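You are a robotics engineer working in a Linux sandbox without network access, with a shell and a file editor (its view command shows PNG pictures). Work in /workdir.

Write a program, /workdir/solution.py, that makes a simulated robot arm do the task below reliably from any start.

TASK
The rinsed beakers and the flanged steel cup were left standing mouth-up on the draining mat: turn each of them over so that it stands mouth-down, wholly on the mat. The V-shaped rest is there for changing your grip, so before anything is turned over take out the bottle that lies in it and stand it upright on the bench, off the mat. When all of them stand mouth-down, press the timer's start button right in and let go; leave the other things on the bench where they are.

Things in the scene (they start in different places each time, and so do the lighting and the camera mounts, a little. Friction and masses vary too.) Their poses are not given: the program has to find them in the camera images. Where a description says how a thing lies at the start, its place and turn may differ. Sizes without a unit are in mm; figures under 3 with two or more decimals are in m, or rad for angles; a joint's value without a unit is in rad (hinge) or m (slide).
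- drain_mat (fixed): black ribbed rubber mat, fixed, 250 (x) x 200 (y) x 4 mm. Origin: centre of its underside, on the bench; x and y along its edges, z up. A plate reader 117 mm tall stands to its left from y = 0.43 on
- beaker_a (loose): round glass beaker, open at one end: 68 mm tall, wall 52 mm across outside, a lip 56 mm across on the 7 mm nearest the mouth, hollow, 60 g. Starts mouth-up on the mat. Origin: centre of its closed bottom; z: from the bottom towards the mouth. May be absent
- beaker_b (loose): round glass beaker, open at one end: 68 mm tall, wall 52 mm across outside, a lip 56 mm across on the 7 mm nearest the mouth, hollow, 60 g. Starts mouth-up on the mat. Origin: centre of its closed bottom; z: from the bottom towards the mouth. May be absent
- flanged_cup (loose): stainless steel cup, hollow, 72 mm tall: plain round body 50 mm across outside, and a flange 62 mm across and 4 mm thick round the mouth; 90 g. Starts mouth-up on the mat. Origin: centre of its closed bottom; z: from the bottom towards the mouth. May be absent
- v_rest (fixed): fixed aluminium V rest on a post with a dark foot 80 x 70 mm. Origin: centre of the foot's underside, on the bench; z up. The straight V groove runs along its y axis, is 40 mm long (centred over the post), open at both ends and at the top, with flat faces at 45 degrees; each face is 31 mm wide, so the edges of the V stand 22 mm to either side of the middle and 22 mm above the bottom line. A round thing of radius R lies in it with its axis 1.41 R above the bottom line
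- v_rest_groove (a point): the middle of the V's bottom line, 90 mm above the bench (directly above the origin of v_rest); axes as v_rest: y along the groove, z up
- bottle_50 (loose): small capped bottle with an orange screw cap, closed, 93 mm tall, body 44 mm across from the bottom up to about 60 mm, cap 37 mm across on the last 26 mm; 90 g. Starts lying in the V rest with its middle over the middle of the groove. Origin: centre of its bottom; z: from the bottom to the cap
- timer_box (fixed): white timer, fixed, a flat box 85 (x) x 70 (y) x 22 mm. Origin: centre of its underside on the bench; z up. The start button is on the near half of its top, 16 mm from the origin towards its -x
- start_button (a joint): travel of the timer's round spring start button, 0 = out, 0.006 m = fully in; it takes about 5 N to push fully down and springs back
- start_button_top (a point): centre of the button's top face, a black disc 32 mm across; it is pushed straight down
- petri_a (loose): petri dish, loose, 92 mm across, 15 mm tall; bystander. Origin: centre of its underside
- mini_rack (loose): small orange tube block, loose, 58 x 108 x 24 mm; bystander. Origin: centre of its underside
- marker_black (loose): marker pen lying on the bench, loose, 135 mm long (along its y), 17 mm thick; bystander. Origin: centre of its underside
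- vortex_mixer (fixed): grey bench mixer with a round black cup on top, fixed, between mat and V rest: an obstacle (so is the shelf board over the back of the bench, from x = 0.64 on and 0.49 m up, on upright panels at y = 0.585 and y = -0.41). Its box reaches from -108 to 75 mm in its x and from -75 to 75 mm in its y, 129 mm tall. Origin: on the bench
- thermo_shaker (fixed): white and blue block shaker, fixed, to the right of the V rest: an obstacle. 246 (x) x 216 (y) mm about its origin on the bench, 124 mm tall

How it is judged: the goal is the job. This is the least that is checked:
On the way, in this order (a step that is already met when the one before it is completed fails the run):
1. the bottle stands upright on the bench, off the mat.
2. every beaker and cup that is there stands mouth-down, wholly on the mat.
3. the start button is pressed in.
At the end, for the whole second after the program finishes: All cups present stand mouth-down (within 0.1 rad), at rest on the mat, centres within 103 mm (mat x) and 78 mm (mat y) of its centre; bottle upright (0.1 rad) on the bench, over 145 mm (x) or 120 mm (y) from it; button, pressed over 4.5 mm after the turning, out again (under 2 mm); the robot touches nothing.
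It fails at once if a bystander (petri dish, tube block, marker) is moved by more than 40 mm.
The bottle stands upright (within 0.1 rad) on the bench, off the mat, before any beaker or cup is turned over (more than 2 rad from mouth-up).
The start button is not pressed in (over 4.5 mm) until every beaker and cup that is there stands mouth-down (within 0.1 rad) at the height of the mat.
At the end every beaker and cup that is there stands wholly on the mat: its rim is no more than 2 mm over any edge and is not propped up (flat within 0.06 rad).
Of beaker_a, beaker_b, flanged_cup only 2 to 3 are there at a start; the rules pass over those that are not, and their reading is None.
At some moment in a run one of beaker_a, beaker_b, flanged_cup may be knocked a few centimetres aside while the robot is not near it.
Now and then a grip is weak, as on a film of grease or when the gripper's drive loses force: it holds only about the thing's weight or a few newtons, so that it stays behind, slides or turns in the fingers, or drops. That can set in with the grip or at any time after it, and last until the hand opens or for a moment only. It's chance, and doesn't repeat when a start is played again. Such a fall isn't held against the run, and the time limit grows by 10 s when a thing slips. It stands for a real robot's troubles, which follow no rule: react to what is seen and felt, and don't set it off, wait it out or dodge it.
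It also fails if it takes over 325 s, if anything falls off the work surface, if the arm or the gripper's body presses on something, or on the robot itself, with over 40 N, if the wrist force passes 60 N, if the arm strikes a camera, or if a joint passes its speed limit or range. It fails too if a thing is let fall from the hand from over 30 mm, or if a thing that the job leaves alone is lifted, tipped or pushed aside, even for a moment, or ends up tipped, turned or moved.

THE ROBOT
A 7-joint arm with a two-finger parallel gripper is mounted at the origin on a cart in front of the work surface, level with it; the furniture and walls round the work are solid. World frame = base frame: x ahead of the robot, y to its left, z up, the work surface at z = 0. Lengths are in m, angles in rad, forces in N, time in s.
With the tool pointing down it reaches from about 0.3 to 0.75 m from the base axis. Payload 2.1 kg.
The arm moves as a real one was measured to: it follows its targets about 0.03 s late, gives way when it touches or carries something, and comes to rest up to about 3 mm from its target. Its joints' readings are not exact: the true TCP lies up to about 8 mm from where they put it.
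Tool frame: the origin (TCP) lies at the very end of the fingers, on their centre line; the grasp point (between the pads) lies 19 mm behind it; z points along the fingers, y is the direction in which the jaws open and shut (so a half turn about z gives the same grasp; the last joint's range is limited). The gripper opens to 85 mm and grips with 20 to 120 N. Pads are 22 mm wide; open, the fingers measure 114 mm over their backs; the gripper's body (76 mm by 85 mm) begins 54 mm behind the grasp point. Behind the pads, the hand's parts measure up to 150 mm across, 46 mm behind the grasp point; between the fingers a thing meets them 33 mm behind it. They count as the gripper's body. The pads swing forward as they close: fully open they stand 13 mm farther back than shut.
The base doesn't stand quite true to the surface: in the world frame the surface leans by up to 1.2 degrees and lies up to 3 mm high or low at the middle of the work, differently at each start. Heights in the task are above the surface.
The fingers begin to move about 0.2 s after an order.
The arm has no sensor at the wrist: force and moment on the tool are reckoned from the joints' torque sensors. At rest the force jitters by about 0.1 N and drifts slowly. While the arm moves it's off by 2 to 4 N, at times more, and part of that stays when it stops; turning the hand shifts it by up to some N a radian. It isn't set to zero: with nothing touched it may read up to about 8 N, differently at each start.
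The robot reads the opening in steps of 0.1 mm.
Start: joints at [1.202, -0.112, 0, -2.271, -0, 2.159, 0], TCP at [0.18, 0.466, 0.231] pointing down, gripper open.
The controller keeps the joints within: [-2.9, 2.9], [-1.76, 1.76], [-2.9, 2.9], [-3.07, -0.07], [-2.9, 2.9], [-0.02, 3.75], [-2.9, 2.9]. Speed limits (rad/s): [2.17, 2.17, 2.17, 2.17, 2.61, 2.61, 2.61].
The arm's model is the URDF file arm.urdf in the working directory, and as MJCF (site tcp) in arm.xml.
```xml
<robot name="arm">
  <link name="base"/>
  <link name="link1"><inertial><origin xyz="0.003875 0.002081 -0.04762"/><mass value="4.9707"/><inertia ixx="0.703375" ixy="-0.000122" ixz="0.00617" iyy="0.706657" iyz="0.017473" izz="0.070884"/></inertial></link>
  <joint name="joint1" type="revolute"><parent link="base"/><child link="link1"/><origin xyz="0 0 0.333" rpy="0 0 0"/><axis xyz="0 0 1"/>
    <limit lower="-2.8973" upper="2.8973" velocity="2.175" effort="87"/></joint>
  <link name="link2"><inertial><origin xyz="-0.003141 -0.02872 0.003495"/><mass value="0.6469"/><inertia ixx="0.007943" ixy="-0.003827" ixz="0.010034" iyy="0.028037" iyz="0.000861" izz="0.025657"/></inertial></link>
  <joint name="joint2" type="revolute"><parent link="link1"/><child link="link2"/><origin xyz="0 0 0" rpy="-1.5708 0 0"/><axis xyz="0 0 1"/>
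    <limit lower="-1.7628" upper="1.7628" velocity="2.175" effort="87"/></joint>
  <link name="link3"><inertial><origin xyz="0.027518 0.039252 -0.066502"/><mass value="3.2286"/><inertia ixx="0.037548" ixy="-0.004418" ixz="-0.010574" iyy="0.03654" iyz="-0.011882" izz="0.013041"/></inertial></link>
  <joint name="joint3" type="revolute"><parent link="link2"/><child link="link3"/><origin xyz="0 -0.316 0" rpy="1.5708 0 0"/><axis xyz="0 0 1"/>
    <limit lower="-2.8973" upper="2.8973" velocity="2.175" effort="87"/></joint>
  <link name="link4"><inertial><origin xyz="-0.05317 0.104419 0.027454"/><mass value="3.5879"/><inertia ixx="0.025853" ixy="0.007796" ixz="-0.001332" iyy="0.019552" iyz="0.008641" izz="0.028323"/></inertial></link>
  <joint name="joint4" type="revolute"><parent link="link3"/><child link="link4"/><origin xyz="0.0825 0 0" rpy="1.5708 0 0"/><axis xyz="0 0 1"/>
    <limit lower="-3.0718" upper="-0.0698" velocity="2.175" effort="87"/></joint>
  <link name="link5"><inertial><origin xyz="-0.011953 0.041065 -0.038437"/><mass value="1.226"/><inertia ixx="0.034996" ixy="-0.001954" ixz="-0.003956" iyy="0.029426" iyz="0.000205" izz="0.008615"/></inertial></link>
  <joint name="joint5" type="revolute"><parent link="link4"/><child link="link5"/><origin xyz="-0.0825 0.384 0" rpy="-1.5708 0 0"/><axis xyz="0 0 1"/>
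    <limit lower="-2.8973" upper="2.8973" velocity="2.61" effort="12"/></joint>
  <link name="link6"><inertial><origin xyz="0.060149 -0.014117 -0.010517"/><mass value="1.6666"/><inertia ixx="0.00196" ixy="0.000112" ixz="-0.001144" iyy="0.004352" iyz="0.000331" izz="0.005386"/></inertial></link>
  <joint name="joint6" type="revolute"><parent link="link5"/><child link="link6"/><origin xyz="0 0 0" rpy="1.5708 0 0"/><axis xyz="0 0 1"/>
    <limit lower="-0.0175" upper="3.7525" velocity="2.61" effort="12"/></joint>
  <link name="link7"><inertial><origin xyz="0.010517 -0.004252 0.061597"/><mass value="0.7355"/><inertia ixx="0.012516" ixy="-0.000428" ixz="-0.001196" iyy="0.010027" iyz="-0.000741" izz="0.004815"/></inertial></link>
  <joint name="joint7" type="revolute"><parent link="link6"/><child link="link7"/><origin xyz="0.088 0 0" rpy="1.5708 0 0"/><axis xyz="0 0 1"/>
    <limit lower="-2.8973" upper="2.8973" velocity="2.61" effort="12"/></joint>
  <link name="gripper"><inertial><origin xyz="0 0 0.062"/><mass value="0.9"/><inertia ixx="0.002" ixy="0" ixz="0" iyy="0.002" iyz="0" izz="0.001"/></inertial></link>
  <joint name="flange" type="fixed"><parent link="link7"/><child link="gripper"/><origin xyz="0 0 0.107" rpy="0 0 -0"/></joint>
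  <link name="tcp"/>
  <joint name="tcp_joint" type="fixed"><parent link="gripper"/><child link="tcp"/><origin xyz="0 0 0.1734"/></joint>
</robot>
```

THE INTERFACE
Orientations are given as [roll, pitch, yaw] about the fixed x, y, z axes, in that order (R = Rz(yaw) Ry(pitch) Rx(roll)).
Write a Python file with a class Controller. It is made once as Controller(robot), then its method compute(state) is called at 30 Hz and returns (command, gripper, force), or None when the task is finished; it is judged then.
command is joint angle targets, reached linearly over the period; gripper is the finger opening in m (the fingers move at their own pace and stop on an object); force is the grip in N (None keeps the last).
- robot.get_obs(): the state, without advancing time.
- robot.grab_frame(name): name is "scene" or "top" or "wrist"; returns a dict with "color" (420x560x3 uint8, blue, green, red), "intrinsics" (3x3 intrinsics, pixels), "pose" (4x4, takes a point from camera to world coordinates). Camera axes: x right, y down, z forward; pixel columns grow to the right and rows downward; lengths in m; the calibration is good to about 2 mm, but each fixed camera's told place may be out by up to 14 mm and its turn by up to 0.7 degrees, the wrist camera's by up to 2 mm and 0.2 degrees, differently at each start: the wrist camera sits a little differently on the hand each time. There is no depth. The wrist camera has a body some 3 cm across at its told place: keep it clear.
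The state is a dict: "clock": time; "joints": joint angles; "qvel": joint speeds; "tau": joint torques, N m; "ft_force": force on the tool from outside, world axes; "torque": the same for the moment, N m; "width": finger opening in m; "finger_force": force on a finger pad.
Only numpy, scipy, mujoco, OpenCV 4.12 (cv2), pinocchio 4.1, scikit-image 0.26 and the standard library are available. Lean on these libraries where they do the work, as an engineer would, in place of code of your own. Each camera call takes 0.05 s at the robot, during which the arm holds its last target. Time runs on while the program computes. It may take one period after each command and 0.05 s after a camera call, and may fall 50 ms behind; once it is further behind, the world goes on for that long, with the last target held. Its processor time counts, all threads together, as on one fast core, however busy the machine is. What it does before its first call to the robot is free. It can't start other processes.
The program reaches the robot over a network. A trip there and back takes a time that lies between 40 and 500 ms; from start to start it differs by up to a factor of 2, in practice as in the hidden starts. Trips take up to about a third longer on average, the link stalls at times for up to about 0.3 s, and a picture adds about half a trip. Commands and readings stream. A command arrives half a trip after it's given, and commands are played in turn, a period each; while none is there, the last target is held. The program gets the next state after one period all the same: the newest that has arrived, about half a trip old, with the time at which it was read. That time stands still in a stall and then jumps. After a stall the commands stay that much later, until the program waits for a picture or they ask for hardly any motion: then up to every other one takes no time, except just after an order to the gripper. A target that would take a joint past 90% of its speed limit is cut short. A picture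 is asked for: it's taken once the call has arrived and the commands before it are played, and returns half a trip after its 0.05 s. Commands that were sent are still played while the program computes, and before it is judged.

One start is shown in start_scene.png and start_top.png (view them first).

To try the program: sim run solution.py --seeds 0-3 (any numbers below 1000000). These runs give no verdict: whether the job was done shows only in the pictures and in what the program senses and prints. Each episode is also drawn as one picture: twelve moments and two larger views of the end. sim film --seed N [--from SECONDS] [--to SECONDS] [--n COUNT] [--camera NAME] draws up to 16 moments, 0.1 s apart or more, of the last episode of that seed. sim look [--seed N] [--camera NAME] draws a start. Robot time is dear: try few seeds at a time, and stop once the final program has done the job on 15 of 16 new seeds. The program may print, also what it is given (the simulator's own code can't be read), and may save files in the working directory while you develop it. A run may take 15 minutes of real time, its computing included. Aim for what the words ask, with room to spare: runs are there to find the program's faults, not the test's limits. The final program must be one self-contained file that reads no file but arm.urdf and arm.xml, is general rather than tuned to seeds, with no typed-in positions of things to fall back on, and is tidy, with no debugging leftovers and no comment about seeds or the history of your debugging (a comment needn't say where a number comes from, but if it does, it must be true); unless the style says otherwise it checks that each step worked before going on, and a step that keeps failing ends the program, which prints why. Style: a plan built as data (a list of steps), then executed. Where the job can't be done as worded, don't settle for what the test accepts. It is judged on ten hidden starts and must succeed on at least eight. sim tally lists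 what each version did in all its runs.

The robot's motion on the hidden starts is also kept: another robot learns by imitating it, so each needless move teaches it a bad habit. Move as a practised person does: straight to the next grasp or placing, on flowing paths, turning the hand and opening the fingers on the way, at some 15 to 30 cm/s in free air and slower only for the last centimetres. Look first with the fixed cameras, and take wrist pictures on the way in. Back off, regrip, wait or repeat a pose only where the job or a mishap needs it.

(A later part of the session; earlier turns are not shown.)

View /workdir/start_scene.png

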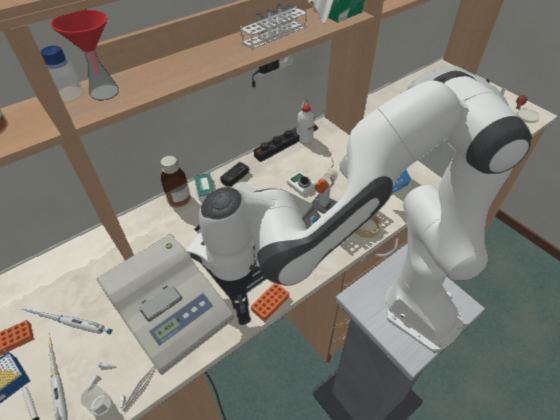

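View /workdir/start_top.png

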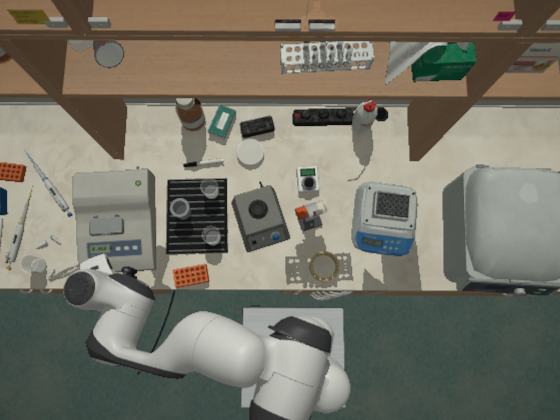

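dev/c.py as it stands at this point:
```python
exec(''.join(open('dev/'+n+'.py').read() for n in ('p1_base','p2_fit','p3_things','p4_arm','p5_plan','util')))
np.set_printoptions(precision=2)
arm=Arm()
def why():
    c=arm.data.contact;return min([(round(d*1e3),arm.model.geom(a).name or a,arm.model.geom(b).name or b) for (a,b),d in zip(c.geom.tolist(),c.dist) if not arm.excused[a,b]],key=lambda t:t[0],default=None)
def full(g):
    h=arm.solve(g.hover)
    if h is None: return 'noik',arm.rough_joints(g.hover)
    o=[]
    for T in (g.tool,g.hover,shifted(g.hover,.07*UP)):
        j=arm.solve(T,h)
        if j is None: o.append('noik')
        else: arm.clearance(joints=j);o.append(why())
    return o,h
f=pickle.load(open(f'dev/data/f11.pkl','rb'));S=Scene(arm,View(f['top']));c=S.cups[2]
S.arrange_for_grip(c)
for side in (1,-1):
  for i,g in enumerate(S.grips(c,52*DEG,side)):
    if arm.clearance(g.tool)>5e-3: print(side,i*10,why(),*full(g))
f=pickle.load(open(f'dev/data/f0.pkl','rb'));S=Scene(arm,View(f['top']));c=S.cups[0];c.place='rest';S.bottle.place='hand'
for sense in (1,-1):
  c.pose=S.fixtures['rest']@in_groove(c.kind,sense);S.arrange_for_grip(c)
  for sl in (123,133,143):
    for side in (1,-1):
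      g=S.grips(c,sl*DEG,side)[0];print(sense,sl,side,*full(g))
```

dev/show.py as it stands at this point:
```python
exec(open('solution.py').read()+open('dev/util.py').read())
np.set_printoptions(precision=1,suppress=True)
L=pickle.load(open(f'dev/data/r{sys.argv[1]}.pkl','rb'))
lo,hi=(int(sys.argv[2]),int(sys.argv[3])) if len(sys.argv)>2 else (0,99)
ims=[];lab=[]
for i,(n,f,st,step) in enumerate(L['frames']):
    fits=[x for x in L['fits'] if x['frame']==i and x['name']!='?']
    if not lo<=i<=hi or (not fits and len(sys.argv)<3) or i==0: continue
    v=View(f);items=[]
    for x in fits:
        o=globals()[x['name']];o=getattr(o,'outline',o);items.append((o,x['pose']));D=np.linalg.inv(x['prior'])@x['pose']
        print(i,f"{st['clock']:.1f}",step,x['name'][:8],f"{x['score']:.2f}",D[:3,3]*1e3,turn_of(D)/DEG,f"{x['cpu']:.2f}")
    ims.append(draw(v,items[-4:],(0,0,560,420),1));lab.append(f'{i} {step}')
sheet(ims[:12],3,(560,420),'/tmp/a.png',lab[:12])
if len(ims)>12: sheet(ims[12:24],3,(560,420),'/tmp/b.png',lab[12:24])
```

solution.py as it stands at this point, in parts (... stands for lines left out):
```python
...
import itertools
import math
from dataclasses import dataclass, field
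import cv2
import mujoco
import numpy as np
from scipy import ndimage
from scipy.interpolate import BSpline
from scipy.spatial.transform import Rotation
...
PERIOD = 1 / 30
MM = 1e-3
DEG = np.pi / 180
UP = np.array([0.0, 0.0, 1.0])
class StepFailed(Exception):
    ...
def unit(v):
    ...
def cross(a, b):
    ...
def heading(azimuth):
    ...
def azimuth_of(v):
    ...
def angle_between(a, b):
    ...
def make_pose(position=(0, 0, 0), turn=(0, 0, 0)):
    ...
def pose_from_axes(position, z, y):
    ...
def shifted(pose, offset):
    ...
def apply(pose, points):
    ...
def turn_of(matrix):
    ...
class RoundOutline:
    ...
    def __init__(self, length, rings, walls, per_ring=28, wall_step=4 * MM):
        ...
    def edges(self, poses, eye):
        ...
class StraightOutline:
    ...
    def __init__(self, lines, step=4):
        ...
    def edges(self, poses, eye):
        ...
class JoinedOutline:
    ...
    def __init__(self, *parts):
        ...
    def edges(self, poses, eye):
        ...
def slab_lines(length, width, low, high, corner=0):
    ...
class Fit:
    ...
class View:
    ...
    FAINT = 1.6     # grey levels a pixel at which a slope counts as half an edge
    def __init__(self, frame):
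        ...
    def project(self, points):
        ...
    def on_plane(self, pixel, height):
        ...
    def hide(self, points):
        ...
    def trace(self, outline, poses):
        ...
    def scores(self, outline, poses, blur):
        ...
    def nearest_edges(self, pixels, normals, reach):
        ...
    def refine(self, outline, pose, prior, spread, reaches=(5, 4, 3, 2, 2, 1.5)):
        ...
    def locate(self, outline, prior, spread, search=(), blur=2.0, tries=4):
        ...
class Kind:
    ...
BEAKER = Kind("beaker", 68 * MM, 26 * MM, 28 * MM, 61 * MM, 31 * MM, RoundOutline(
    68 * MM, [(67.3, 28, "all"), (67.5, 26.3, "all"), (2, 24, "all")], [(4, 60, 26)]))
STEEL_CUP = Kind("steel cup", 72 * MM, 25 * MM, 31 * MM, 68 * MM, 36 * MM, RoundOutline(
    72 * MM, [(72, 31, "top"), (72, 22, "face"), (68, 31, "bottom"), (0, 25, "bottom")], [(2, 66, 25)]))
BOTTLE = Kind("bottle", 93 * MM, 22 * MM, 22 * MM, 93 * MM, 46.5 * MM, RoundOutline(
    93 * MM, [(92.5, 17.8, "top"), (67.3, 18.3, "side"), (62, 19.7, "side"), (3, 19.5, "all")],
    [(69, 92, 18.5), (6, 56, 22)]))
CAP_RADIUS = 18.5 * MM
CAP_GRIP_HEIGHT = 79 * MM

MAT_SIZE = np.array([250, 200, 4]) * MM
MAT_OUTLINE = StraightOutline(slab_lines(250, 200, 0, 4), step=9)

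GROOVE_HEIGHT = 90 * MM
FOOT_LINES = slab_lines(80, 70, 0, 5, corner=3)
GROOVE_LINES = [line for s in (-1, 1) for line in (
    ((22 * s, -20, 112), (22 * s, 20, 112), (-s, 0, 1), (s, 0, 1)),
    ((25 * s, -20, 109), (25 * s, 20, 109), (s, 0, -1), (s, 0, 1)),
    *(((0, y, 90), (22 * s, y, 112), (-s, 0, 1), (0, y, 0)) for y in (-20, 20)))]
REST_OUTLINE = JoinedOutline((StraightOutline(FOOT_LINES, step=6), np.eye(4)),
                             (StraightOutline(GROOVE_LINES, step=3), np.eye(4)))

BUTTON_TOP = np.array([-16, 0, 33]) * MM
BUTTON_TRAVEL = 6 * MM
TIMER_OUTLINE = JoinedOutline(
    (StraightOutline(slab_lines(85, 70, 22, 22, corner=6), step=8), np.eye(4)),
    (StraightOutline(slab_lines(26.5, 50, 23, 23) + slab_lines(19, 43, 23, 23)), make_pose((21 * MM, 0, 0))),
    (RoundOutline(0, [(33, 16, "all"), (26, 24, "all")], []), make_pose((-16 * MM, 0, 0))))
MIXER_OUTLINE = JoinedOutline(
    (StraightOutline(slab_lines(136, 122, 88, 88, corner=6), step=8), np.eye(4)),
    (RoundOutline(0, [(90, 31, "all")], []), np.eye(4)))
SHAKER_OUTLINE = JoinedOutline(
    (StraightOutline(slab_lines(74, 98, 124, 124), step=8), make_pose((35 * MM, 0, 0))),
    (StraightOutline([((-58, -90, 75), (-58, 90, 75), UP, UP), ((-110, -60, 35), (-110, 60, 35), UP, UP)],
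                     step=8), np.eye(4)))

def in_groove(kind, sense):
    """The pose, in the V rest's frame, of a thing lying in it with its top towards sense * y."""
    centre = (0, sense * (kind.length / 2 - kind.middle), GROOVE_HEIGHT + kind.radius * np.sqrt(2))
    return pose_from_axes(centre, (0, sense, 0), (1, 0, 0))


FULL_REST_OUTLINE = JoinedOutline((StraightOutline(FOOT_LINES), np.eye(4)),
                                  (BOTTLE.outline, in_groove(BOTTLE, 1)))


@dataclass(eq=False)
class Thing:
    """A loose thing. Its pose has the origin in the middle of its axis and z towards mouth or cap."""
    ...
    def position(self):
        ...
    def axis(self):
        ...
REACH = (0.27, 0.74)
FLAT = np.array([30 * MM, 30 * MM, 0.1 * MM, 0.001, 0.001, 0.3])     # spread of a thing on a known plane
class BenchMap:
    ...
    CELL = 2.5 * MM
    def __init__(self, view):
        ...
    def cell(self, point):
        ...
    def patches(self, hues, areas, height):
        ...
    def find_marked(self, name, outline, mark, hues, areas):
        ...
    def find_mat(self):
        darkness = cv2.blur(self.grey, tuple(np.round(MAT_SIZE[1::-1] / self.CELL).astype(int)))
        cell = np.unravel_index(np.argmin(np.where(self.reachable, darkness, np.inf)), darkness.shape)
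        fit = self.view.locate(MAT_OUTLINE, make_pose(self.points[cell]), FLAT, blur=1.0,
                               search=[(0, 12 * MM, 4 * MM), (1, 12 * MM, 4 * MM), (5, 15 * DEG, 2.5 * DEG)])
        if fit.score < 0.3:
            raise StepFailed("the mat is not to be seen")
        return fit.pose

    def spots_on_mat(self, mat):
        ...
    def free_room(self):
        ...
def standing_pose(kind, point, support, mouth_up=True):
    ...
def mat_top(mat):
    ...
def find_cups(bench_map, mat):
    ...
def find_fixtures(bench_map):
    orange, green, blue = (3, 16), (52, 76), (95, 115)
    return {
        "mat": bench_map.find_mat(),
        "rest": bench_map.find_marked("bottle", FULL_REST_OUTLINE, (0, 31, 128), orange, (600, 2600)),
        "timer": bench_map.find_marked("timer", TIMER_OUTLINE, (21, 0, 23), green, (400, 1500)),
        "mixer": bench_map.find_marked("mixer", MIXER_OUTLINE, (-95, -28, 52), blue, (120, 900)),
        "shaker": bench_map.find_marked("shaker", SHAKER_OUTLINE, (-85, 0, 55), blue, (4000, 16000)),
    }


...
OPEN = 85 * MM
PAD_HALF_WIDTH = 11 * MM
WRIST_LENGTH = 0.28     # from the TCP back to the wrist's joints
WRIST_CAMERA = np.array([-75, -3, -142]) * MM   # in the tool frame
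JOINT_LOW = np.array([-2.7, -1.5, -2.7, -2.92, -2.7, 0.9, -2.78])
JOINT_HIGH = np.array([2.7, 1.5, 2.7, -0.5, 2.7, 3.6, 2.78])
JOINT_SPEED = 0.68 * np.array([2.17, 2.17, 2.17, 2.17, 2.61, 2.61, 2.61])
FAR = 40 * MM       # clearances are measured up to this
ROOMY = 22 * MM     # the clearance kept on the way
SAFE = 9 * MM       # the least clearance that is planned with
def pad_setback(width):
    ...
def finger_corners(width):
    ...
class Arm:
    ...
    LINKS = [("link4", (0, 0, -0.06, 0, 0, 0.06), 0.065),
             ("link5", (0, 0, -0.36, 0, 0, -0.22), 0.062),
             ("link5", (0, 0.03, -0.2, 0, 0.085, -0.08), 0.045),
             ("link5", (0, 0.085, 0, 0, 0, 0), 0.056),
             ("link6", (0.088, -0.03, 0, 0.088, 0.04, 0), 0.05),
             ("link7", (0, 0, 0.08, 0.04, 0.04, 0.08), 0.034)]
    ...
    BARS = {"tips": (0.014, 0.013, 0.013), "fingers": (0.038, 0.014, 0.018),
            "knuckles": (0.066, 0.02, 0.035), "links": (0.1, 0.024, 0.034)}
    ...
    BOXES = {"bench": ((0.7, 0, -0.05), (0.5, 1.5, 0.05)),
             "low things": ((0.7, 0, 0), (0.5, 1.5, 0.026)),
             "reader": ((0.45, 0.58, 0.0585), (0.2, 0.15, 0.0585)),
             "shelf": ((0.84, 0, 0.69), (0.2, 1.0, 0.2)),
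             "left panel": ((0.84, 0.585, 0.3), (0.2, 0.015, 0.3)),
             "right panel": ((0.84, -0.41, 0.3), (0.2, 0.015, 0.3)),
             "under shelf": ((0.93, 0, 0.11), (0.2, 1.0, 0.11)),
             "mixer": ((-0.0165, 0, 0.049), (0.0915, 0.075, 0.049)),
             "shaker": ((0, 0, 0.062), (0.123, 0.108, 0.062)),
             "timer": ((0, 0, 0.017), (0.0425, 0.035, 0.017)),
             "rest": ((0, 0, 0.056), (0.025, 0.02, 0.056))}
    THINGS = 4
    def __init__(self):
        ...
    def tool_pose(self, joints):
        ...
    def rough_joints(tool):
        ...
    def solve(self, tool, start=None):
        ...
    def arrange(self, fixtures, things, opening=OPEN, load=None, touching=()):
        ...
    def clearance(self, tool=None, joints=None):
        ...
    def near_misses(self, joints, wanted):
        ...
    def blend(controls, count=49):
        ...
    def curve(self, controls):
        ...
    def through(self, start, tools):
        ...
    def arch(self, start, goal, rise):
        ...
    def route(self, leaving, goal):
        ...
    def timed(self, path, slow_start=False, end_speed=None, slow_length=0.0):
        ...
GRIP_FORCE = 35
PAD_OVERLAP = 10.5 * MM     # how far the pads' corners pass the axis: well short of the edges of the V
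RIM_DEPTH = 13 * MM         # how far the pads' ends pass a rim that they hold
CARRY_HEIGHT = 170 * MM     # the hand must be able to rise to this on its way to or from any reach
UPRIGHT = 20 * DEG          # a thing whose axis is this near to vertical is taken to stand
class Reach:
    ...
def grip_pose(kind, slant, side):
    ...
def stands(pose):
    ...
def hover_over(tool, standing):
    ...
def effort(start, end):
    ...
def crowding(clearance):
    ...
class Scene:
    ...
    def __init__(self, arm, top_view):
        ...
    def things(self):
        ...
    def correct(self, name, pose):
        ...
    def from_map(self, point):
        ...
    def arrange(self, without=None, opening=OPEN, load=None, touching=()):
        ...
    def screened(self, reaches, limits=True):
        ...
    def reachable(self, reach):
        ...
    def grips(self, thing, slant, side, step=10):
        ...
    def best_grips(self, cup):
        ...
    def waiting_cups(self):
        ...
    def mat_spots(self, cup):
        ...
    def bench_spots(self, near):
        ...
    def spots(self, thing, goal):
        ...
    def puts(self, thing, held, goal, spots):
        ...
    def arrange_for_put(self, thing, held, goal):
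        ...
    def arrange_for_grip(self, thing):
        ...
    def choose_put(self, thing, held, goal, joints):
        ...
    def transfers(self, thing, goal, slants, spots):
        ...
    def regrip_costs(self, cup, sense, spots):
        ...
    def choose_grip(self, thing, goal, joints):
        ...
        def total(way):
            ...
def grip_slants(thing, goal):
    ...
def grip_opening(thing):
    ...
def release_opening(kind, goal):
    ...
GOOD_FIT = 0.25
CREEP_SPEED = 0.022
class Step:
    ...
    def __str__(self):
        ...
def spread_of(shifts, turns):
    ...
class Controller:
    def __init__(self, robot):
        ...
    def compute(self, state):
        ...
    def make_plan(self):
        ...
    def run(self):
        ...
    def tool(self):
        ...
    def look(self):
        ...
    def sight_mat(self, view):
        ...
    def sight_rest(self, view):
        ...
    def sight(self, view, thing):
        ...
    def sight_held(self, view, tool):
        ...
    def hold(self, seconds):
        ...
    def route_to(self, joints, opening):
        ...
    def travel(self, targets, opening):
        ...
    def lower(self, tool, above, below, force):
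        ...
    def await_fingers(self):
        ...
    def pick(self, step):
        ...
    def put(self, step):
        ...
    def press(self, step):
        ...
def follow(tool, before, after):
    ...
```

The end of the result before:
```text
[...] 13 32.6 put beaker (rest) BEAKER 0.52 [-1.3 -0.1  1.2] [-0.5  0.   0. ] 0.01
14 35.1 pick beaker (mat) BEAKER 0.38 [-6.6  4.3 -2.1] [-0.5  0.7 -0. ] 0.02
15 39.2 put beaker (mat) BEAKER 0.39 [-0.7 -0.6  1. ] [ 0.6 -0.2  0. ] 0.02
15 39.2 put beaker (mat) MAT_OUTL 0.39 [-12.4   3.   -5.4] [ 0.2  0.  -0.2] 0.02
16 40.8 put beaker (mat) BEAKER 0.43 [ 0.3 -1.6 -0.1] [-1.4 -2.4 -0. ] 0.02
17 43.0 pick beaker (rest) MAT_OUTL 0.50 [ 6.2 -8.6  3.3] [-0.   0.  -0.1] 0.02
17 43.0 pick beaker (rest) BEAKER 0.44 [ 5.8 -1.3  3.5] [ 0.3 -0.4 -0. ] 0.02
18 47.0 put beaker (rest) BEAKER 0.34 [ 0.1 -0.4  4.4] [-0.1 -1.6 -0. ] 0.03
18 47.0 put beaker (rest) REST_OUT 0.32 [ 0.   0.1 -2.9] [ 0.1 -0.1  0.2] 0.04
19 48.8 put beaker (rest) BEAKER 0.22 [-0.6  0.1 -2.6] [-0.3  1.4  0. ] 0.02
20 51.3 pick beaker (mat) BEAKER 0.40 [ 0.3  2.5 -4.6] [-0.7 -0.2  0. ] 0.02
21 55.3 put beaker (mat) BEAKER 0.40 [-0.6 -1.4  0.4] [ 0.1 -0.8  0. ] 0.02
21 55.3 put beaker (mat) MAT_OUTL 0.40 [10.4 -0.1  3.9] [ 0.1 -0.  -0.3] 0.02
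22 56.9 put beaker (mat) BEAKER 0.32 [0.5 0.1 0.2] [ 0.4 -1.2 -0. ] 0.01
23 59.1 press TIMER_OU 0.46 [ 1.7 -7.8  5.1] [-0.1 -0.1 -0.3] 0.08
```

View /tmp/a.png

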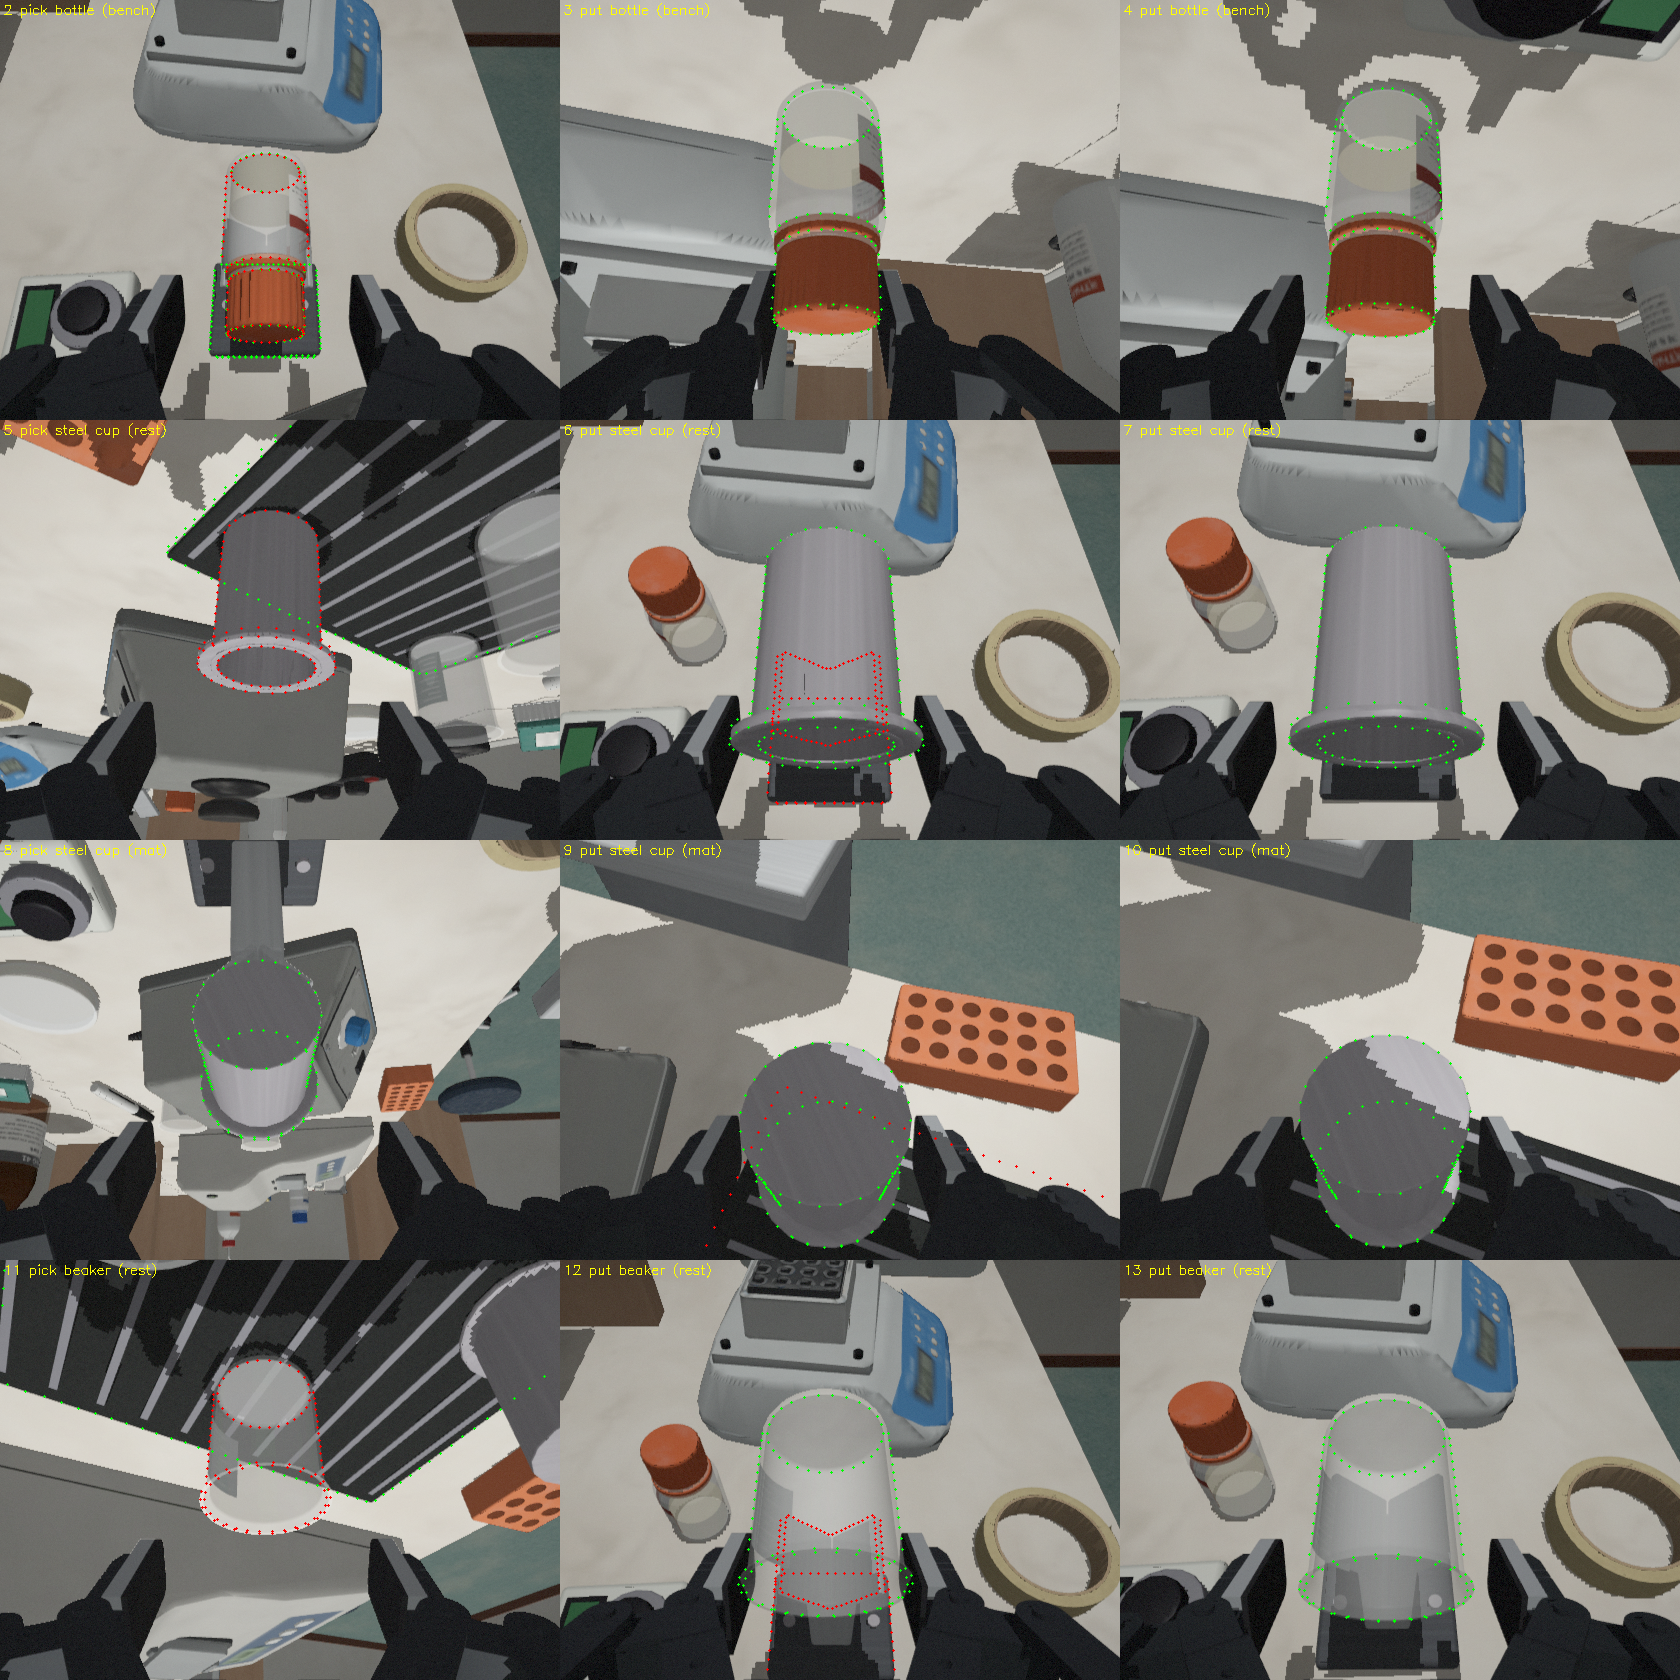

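```bash
cd /workdir; cat > dev/c.py <<'E'
exec(open('solution.py').read()+open('dev/util.py').read())
from scipy.optimize import least_squares
np.set_printoptions(precision=2,suppress=True)
arm=Arm()
L=pickle.load(open(f'dev/data/r3.pkl','rb'));o,_=pickle.load(open('dev/data/p1_17921.pkl','rb'))
mount=np.linalg.inv(arm.tool_pose(o[1][2]['joints']))@o[1][1]['pose']
fr=[(f,s) for n,f,s in o if n=='wrist']+[(f,s) for n,f,s,_ in L['frames'][2:] if n=='wrist']
F={x['name']:x['pose'] for x in L['fits'][::-1] if x['name'] in('MAT_OUTLINE','FULL_REST_OUTLINE','TIMER_OUTLINE')}
obj={'mat':(MAT_OUTLINE,F['MAT_OUTLINE']),'rest':(StraightOutline(FOOT_LINES),F['FULL_REST_OUTLINE']),'timer':(TIMER_OUTLINE,F['TIMER_OUTLINE'])}
obs=[]
for i,(f,s) in enumerate(fr):
    v=View(f);T=f['pose']@np.linalg.inv(mount);q=arm.solve(T,s['joints'])
    for c in finger_corners(s['width']): v.hide(apply(T,c))
    for k,(ol,P) in obj.items():
        fit=v.locate(ol,P,spread_of((8,8,8),(1,1,1)),[(0,.012,.003),(1,.012,.003),(2,.006,.006)])
        if fit.score>.38:
            pts,px,_,n,_,seen=[a[0] for a in v.trace(ol,fit.pose[None])];pts,px,n=pts[seen],px[seen],n[seen]
            m,ql=v.nearest_edges(px,n,1.5);ok=(ql>.6)&(abs(m)<1)
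            obs.append((i,k,q,apply(np.linalg.inv(fit.pose),pts[ok]),(px+n*m[:,None])[ok],n[ok],v.intrinsics,s['tau'],fit.pose))
names=list(obj)
def res(x,mode,split=False):
    out=[]
    for i,k,q,P,px,n,K,tau,_ in obs:
        j=names.index(k);X=obj[k][1]@make_pose(x[20+6*j:23+6*j],x[23+6*j:26+6*j])
        C=arm.tool_pose(q+x[:7]*(mode>0)+x[13:20]*tau/np.array([20,30,20,20,2,2,1])*(mode>1))@mount@make_pose(x[7:10],x[10:13])
        u=apply(np.linalg.inv(C)@X,P)@K.T;out.append(((u[:,:2]/u[:,2:]-px)*n).sum(1))
    if split: return out
    return np.r_[np.concatenate(out)*.5,x[:7]/.008,x[7:10]/.0012,x[10:13]/.002,x[13:20]/.004,x[20:]/.03]
for mode in (0,1,2):
    r=least_squares(res,np.zeros(38),args=(mode,),loss='soft_l1',x_scale=.005)
    print(mode,'rms',np.sqrt(np.mean(np.concatenate(res(r.x,mode,True))**2)),r.x[:20]*1e3)
    print([(o[0],o[1][0],round(float(np.sqrt(np.mean(e**2))),1)) for o,e in zip(obs,res(r.x,mode,True))])
    for j,k in enumerate(names): X=obj[k][1]@make_pose(r.x[20+6*j:23+6*j],r.x[23+6*j:26+6*j]);print(k,X[:3,3]*1e3,X[:3,2]*57.3)
E
OMP_NUM_THREADS=1 python3 dev/c.py
```

View /tmp/b.png

```text
0 rms 3.716791854136108 [ 0.    0.    0.    0.    0.    0.    0.    0.15 -2.88  3.2  -2.77 -7.17  4.53 -0.   -0.   -0.   -0.    0.   -0.    0.  ]
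[(0, 'm', 3.5), (1, 'm', 1.5), (2, 'm', 3.3), (3, 'r', 0.9), (3, 't', 1.6), (4, 'r', 2.5), (5, 'r', 1.4), (5, 't', 1.0), (7, 'r', 1.6), (7, 't', 1.1), (8, 'r', 1.6), (9, 'r', 1.2), (14, 'r', 1.4), (15, 'r', 4.3), (18, 'm', 2.9), (19, 'r', 1.1), (20, 'r', 1.6), (21, 'm', 2.5), (21, 'r', 10.0), (22, 'm', 14.6), (24, 'm', 6.3), (25, 'r', 3.3), (27, 'm', 2.5), (27, 'r', 10.6), (28, 'm', 1.9), (29, 'm', 2.6), (30, 'r', 0.7), (30, 't', 0.6)]
mat [452.75 315.85  -7.74] [-1.92  0.67 57.26]
rest [443.48 -50.27  -5.62] [ 1.86  0.47 57.27]
timer [583.67 -42.42  -3.06] [-1.18  1.93 57.26]
1 rms 3.9805407650197115 [  0.15  -1.89   4.24  -5.16  -5.04 -11.58   5.07  -1.74  -1.15  -0.42  -3.56   3.13   1.18  -0.     0.    -0.    -0.     0.     0.     0.  ]
[(0, 'm', 3.8), (1, 'm', 3.0), (2, 'm', 3.9), (3, 'r', 0.7), (3, 't', 0.5), (4, 'r', 1.0), (5, 'r', 0.4), (5, 't', 0.8), (7, 'r', 0.9), (7, 't', 0.6), (8, 'r', 0.6), (9, 'r', 0.3), (14, 'r', 1.0), (15, 'r', 1.2), (18, 'm', 0.8), (19, 'r', 0.3), (20, 'r', 0.4), (21, 'm', 0.9), (21, 'r', 10.3), (22, 'm', 19.6), (24, 'm', 5.5), (25, 'r', 1.0), (27, 'm', 0.9), (27, 'r', 10.9), (28, 'm', 0.6), (29, 'm', 1.1), (30, 'r', 0.6), (30, 't', 0.6)]
mat [447.49 313.13  -2.39] [-1.38 -0.23 57.28]
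rest [438.29 -49.36  -0.13] [-0.11  0.43 57.3 ]
timer [576.62 -39.86   0.07] [ 0.08  0.37 57.3 ]
2 rms 3.2236190962458324 [  0.22 -14.47   1.14  -9.75  -8.76  -3.66   2.94  -0.6   -2.29  -0.77  -7.88  -2.03  -0.13   6.92  -9.13 -21.26  -4.56   7.85   0.14   1.9 ]
[(0, 'm', 2.9), (1, 'm', 2.5), (2, 'm', 3.8), (3, 'r', 0.7), (3, 't', 0.5), (4, 'r', 0.4), (5, 'r', 0.6), (5, 't', 0.7), (7, 'r', 0.7), (7, 't', 0.5), (8, 'r', 0.7), (9, 'r', 0.7), (14, 'r', 1.4), (15, 'r', 3.0), (18, 'm', 1.1), (19, 'r', 0.4), (20, 'r', 0.4), (21, 'm', 0.8), (21, 'r', 9.2), (22, 'm', 14.3), (24, 'm', 4.7), (25, 'r', 1.7), (27, 'm', 0.6), (27, 'r', 9.5), (28, 'm', 0.6), (29, 'm', 0.8), (30, 'r', 1.3), (30, 't', 0.6)]
mat [446.78 308.92  -6.2 ] [-1.25 -0.07 57.29]
rest [436.94 -49.84  -0.28] [ 0.47  0.15 57.3 ]
timer [574.64 -40.88  -1.07] [ 0.3  0.1 57.3]
```

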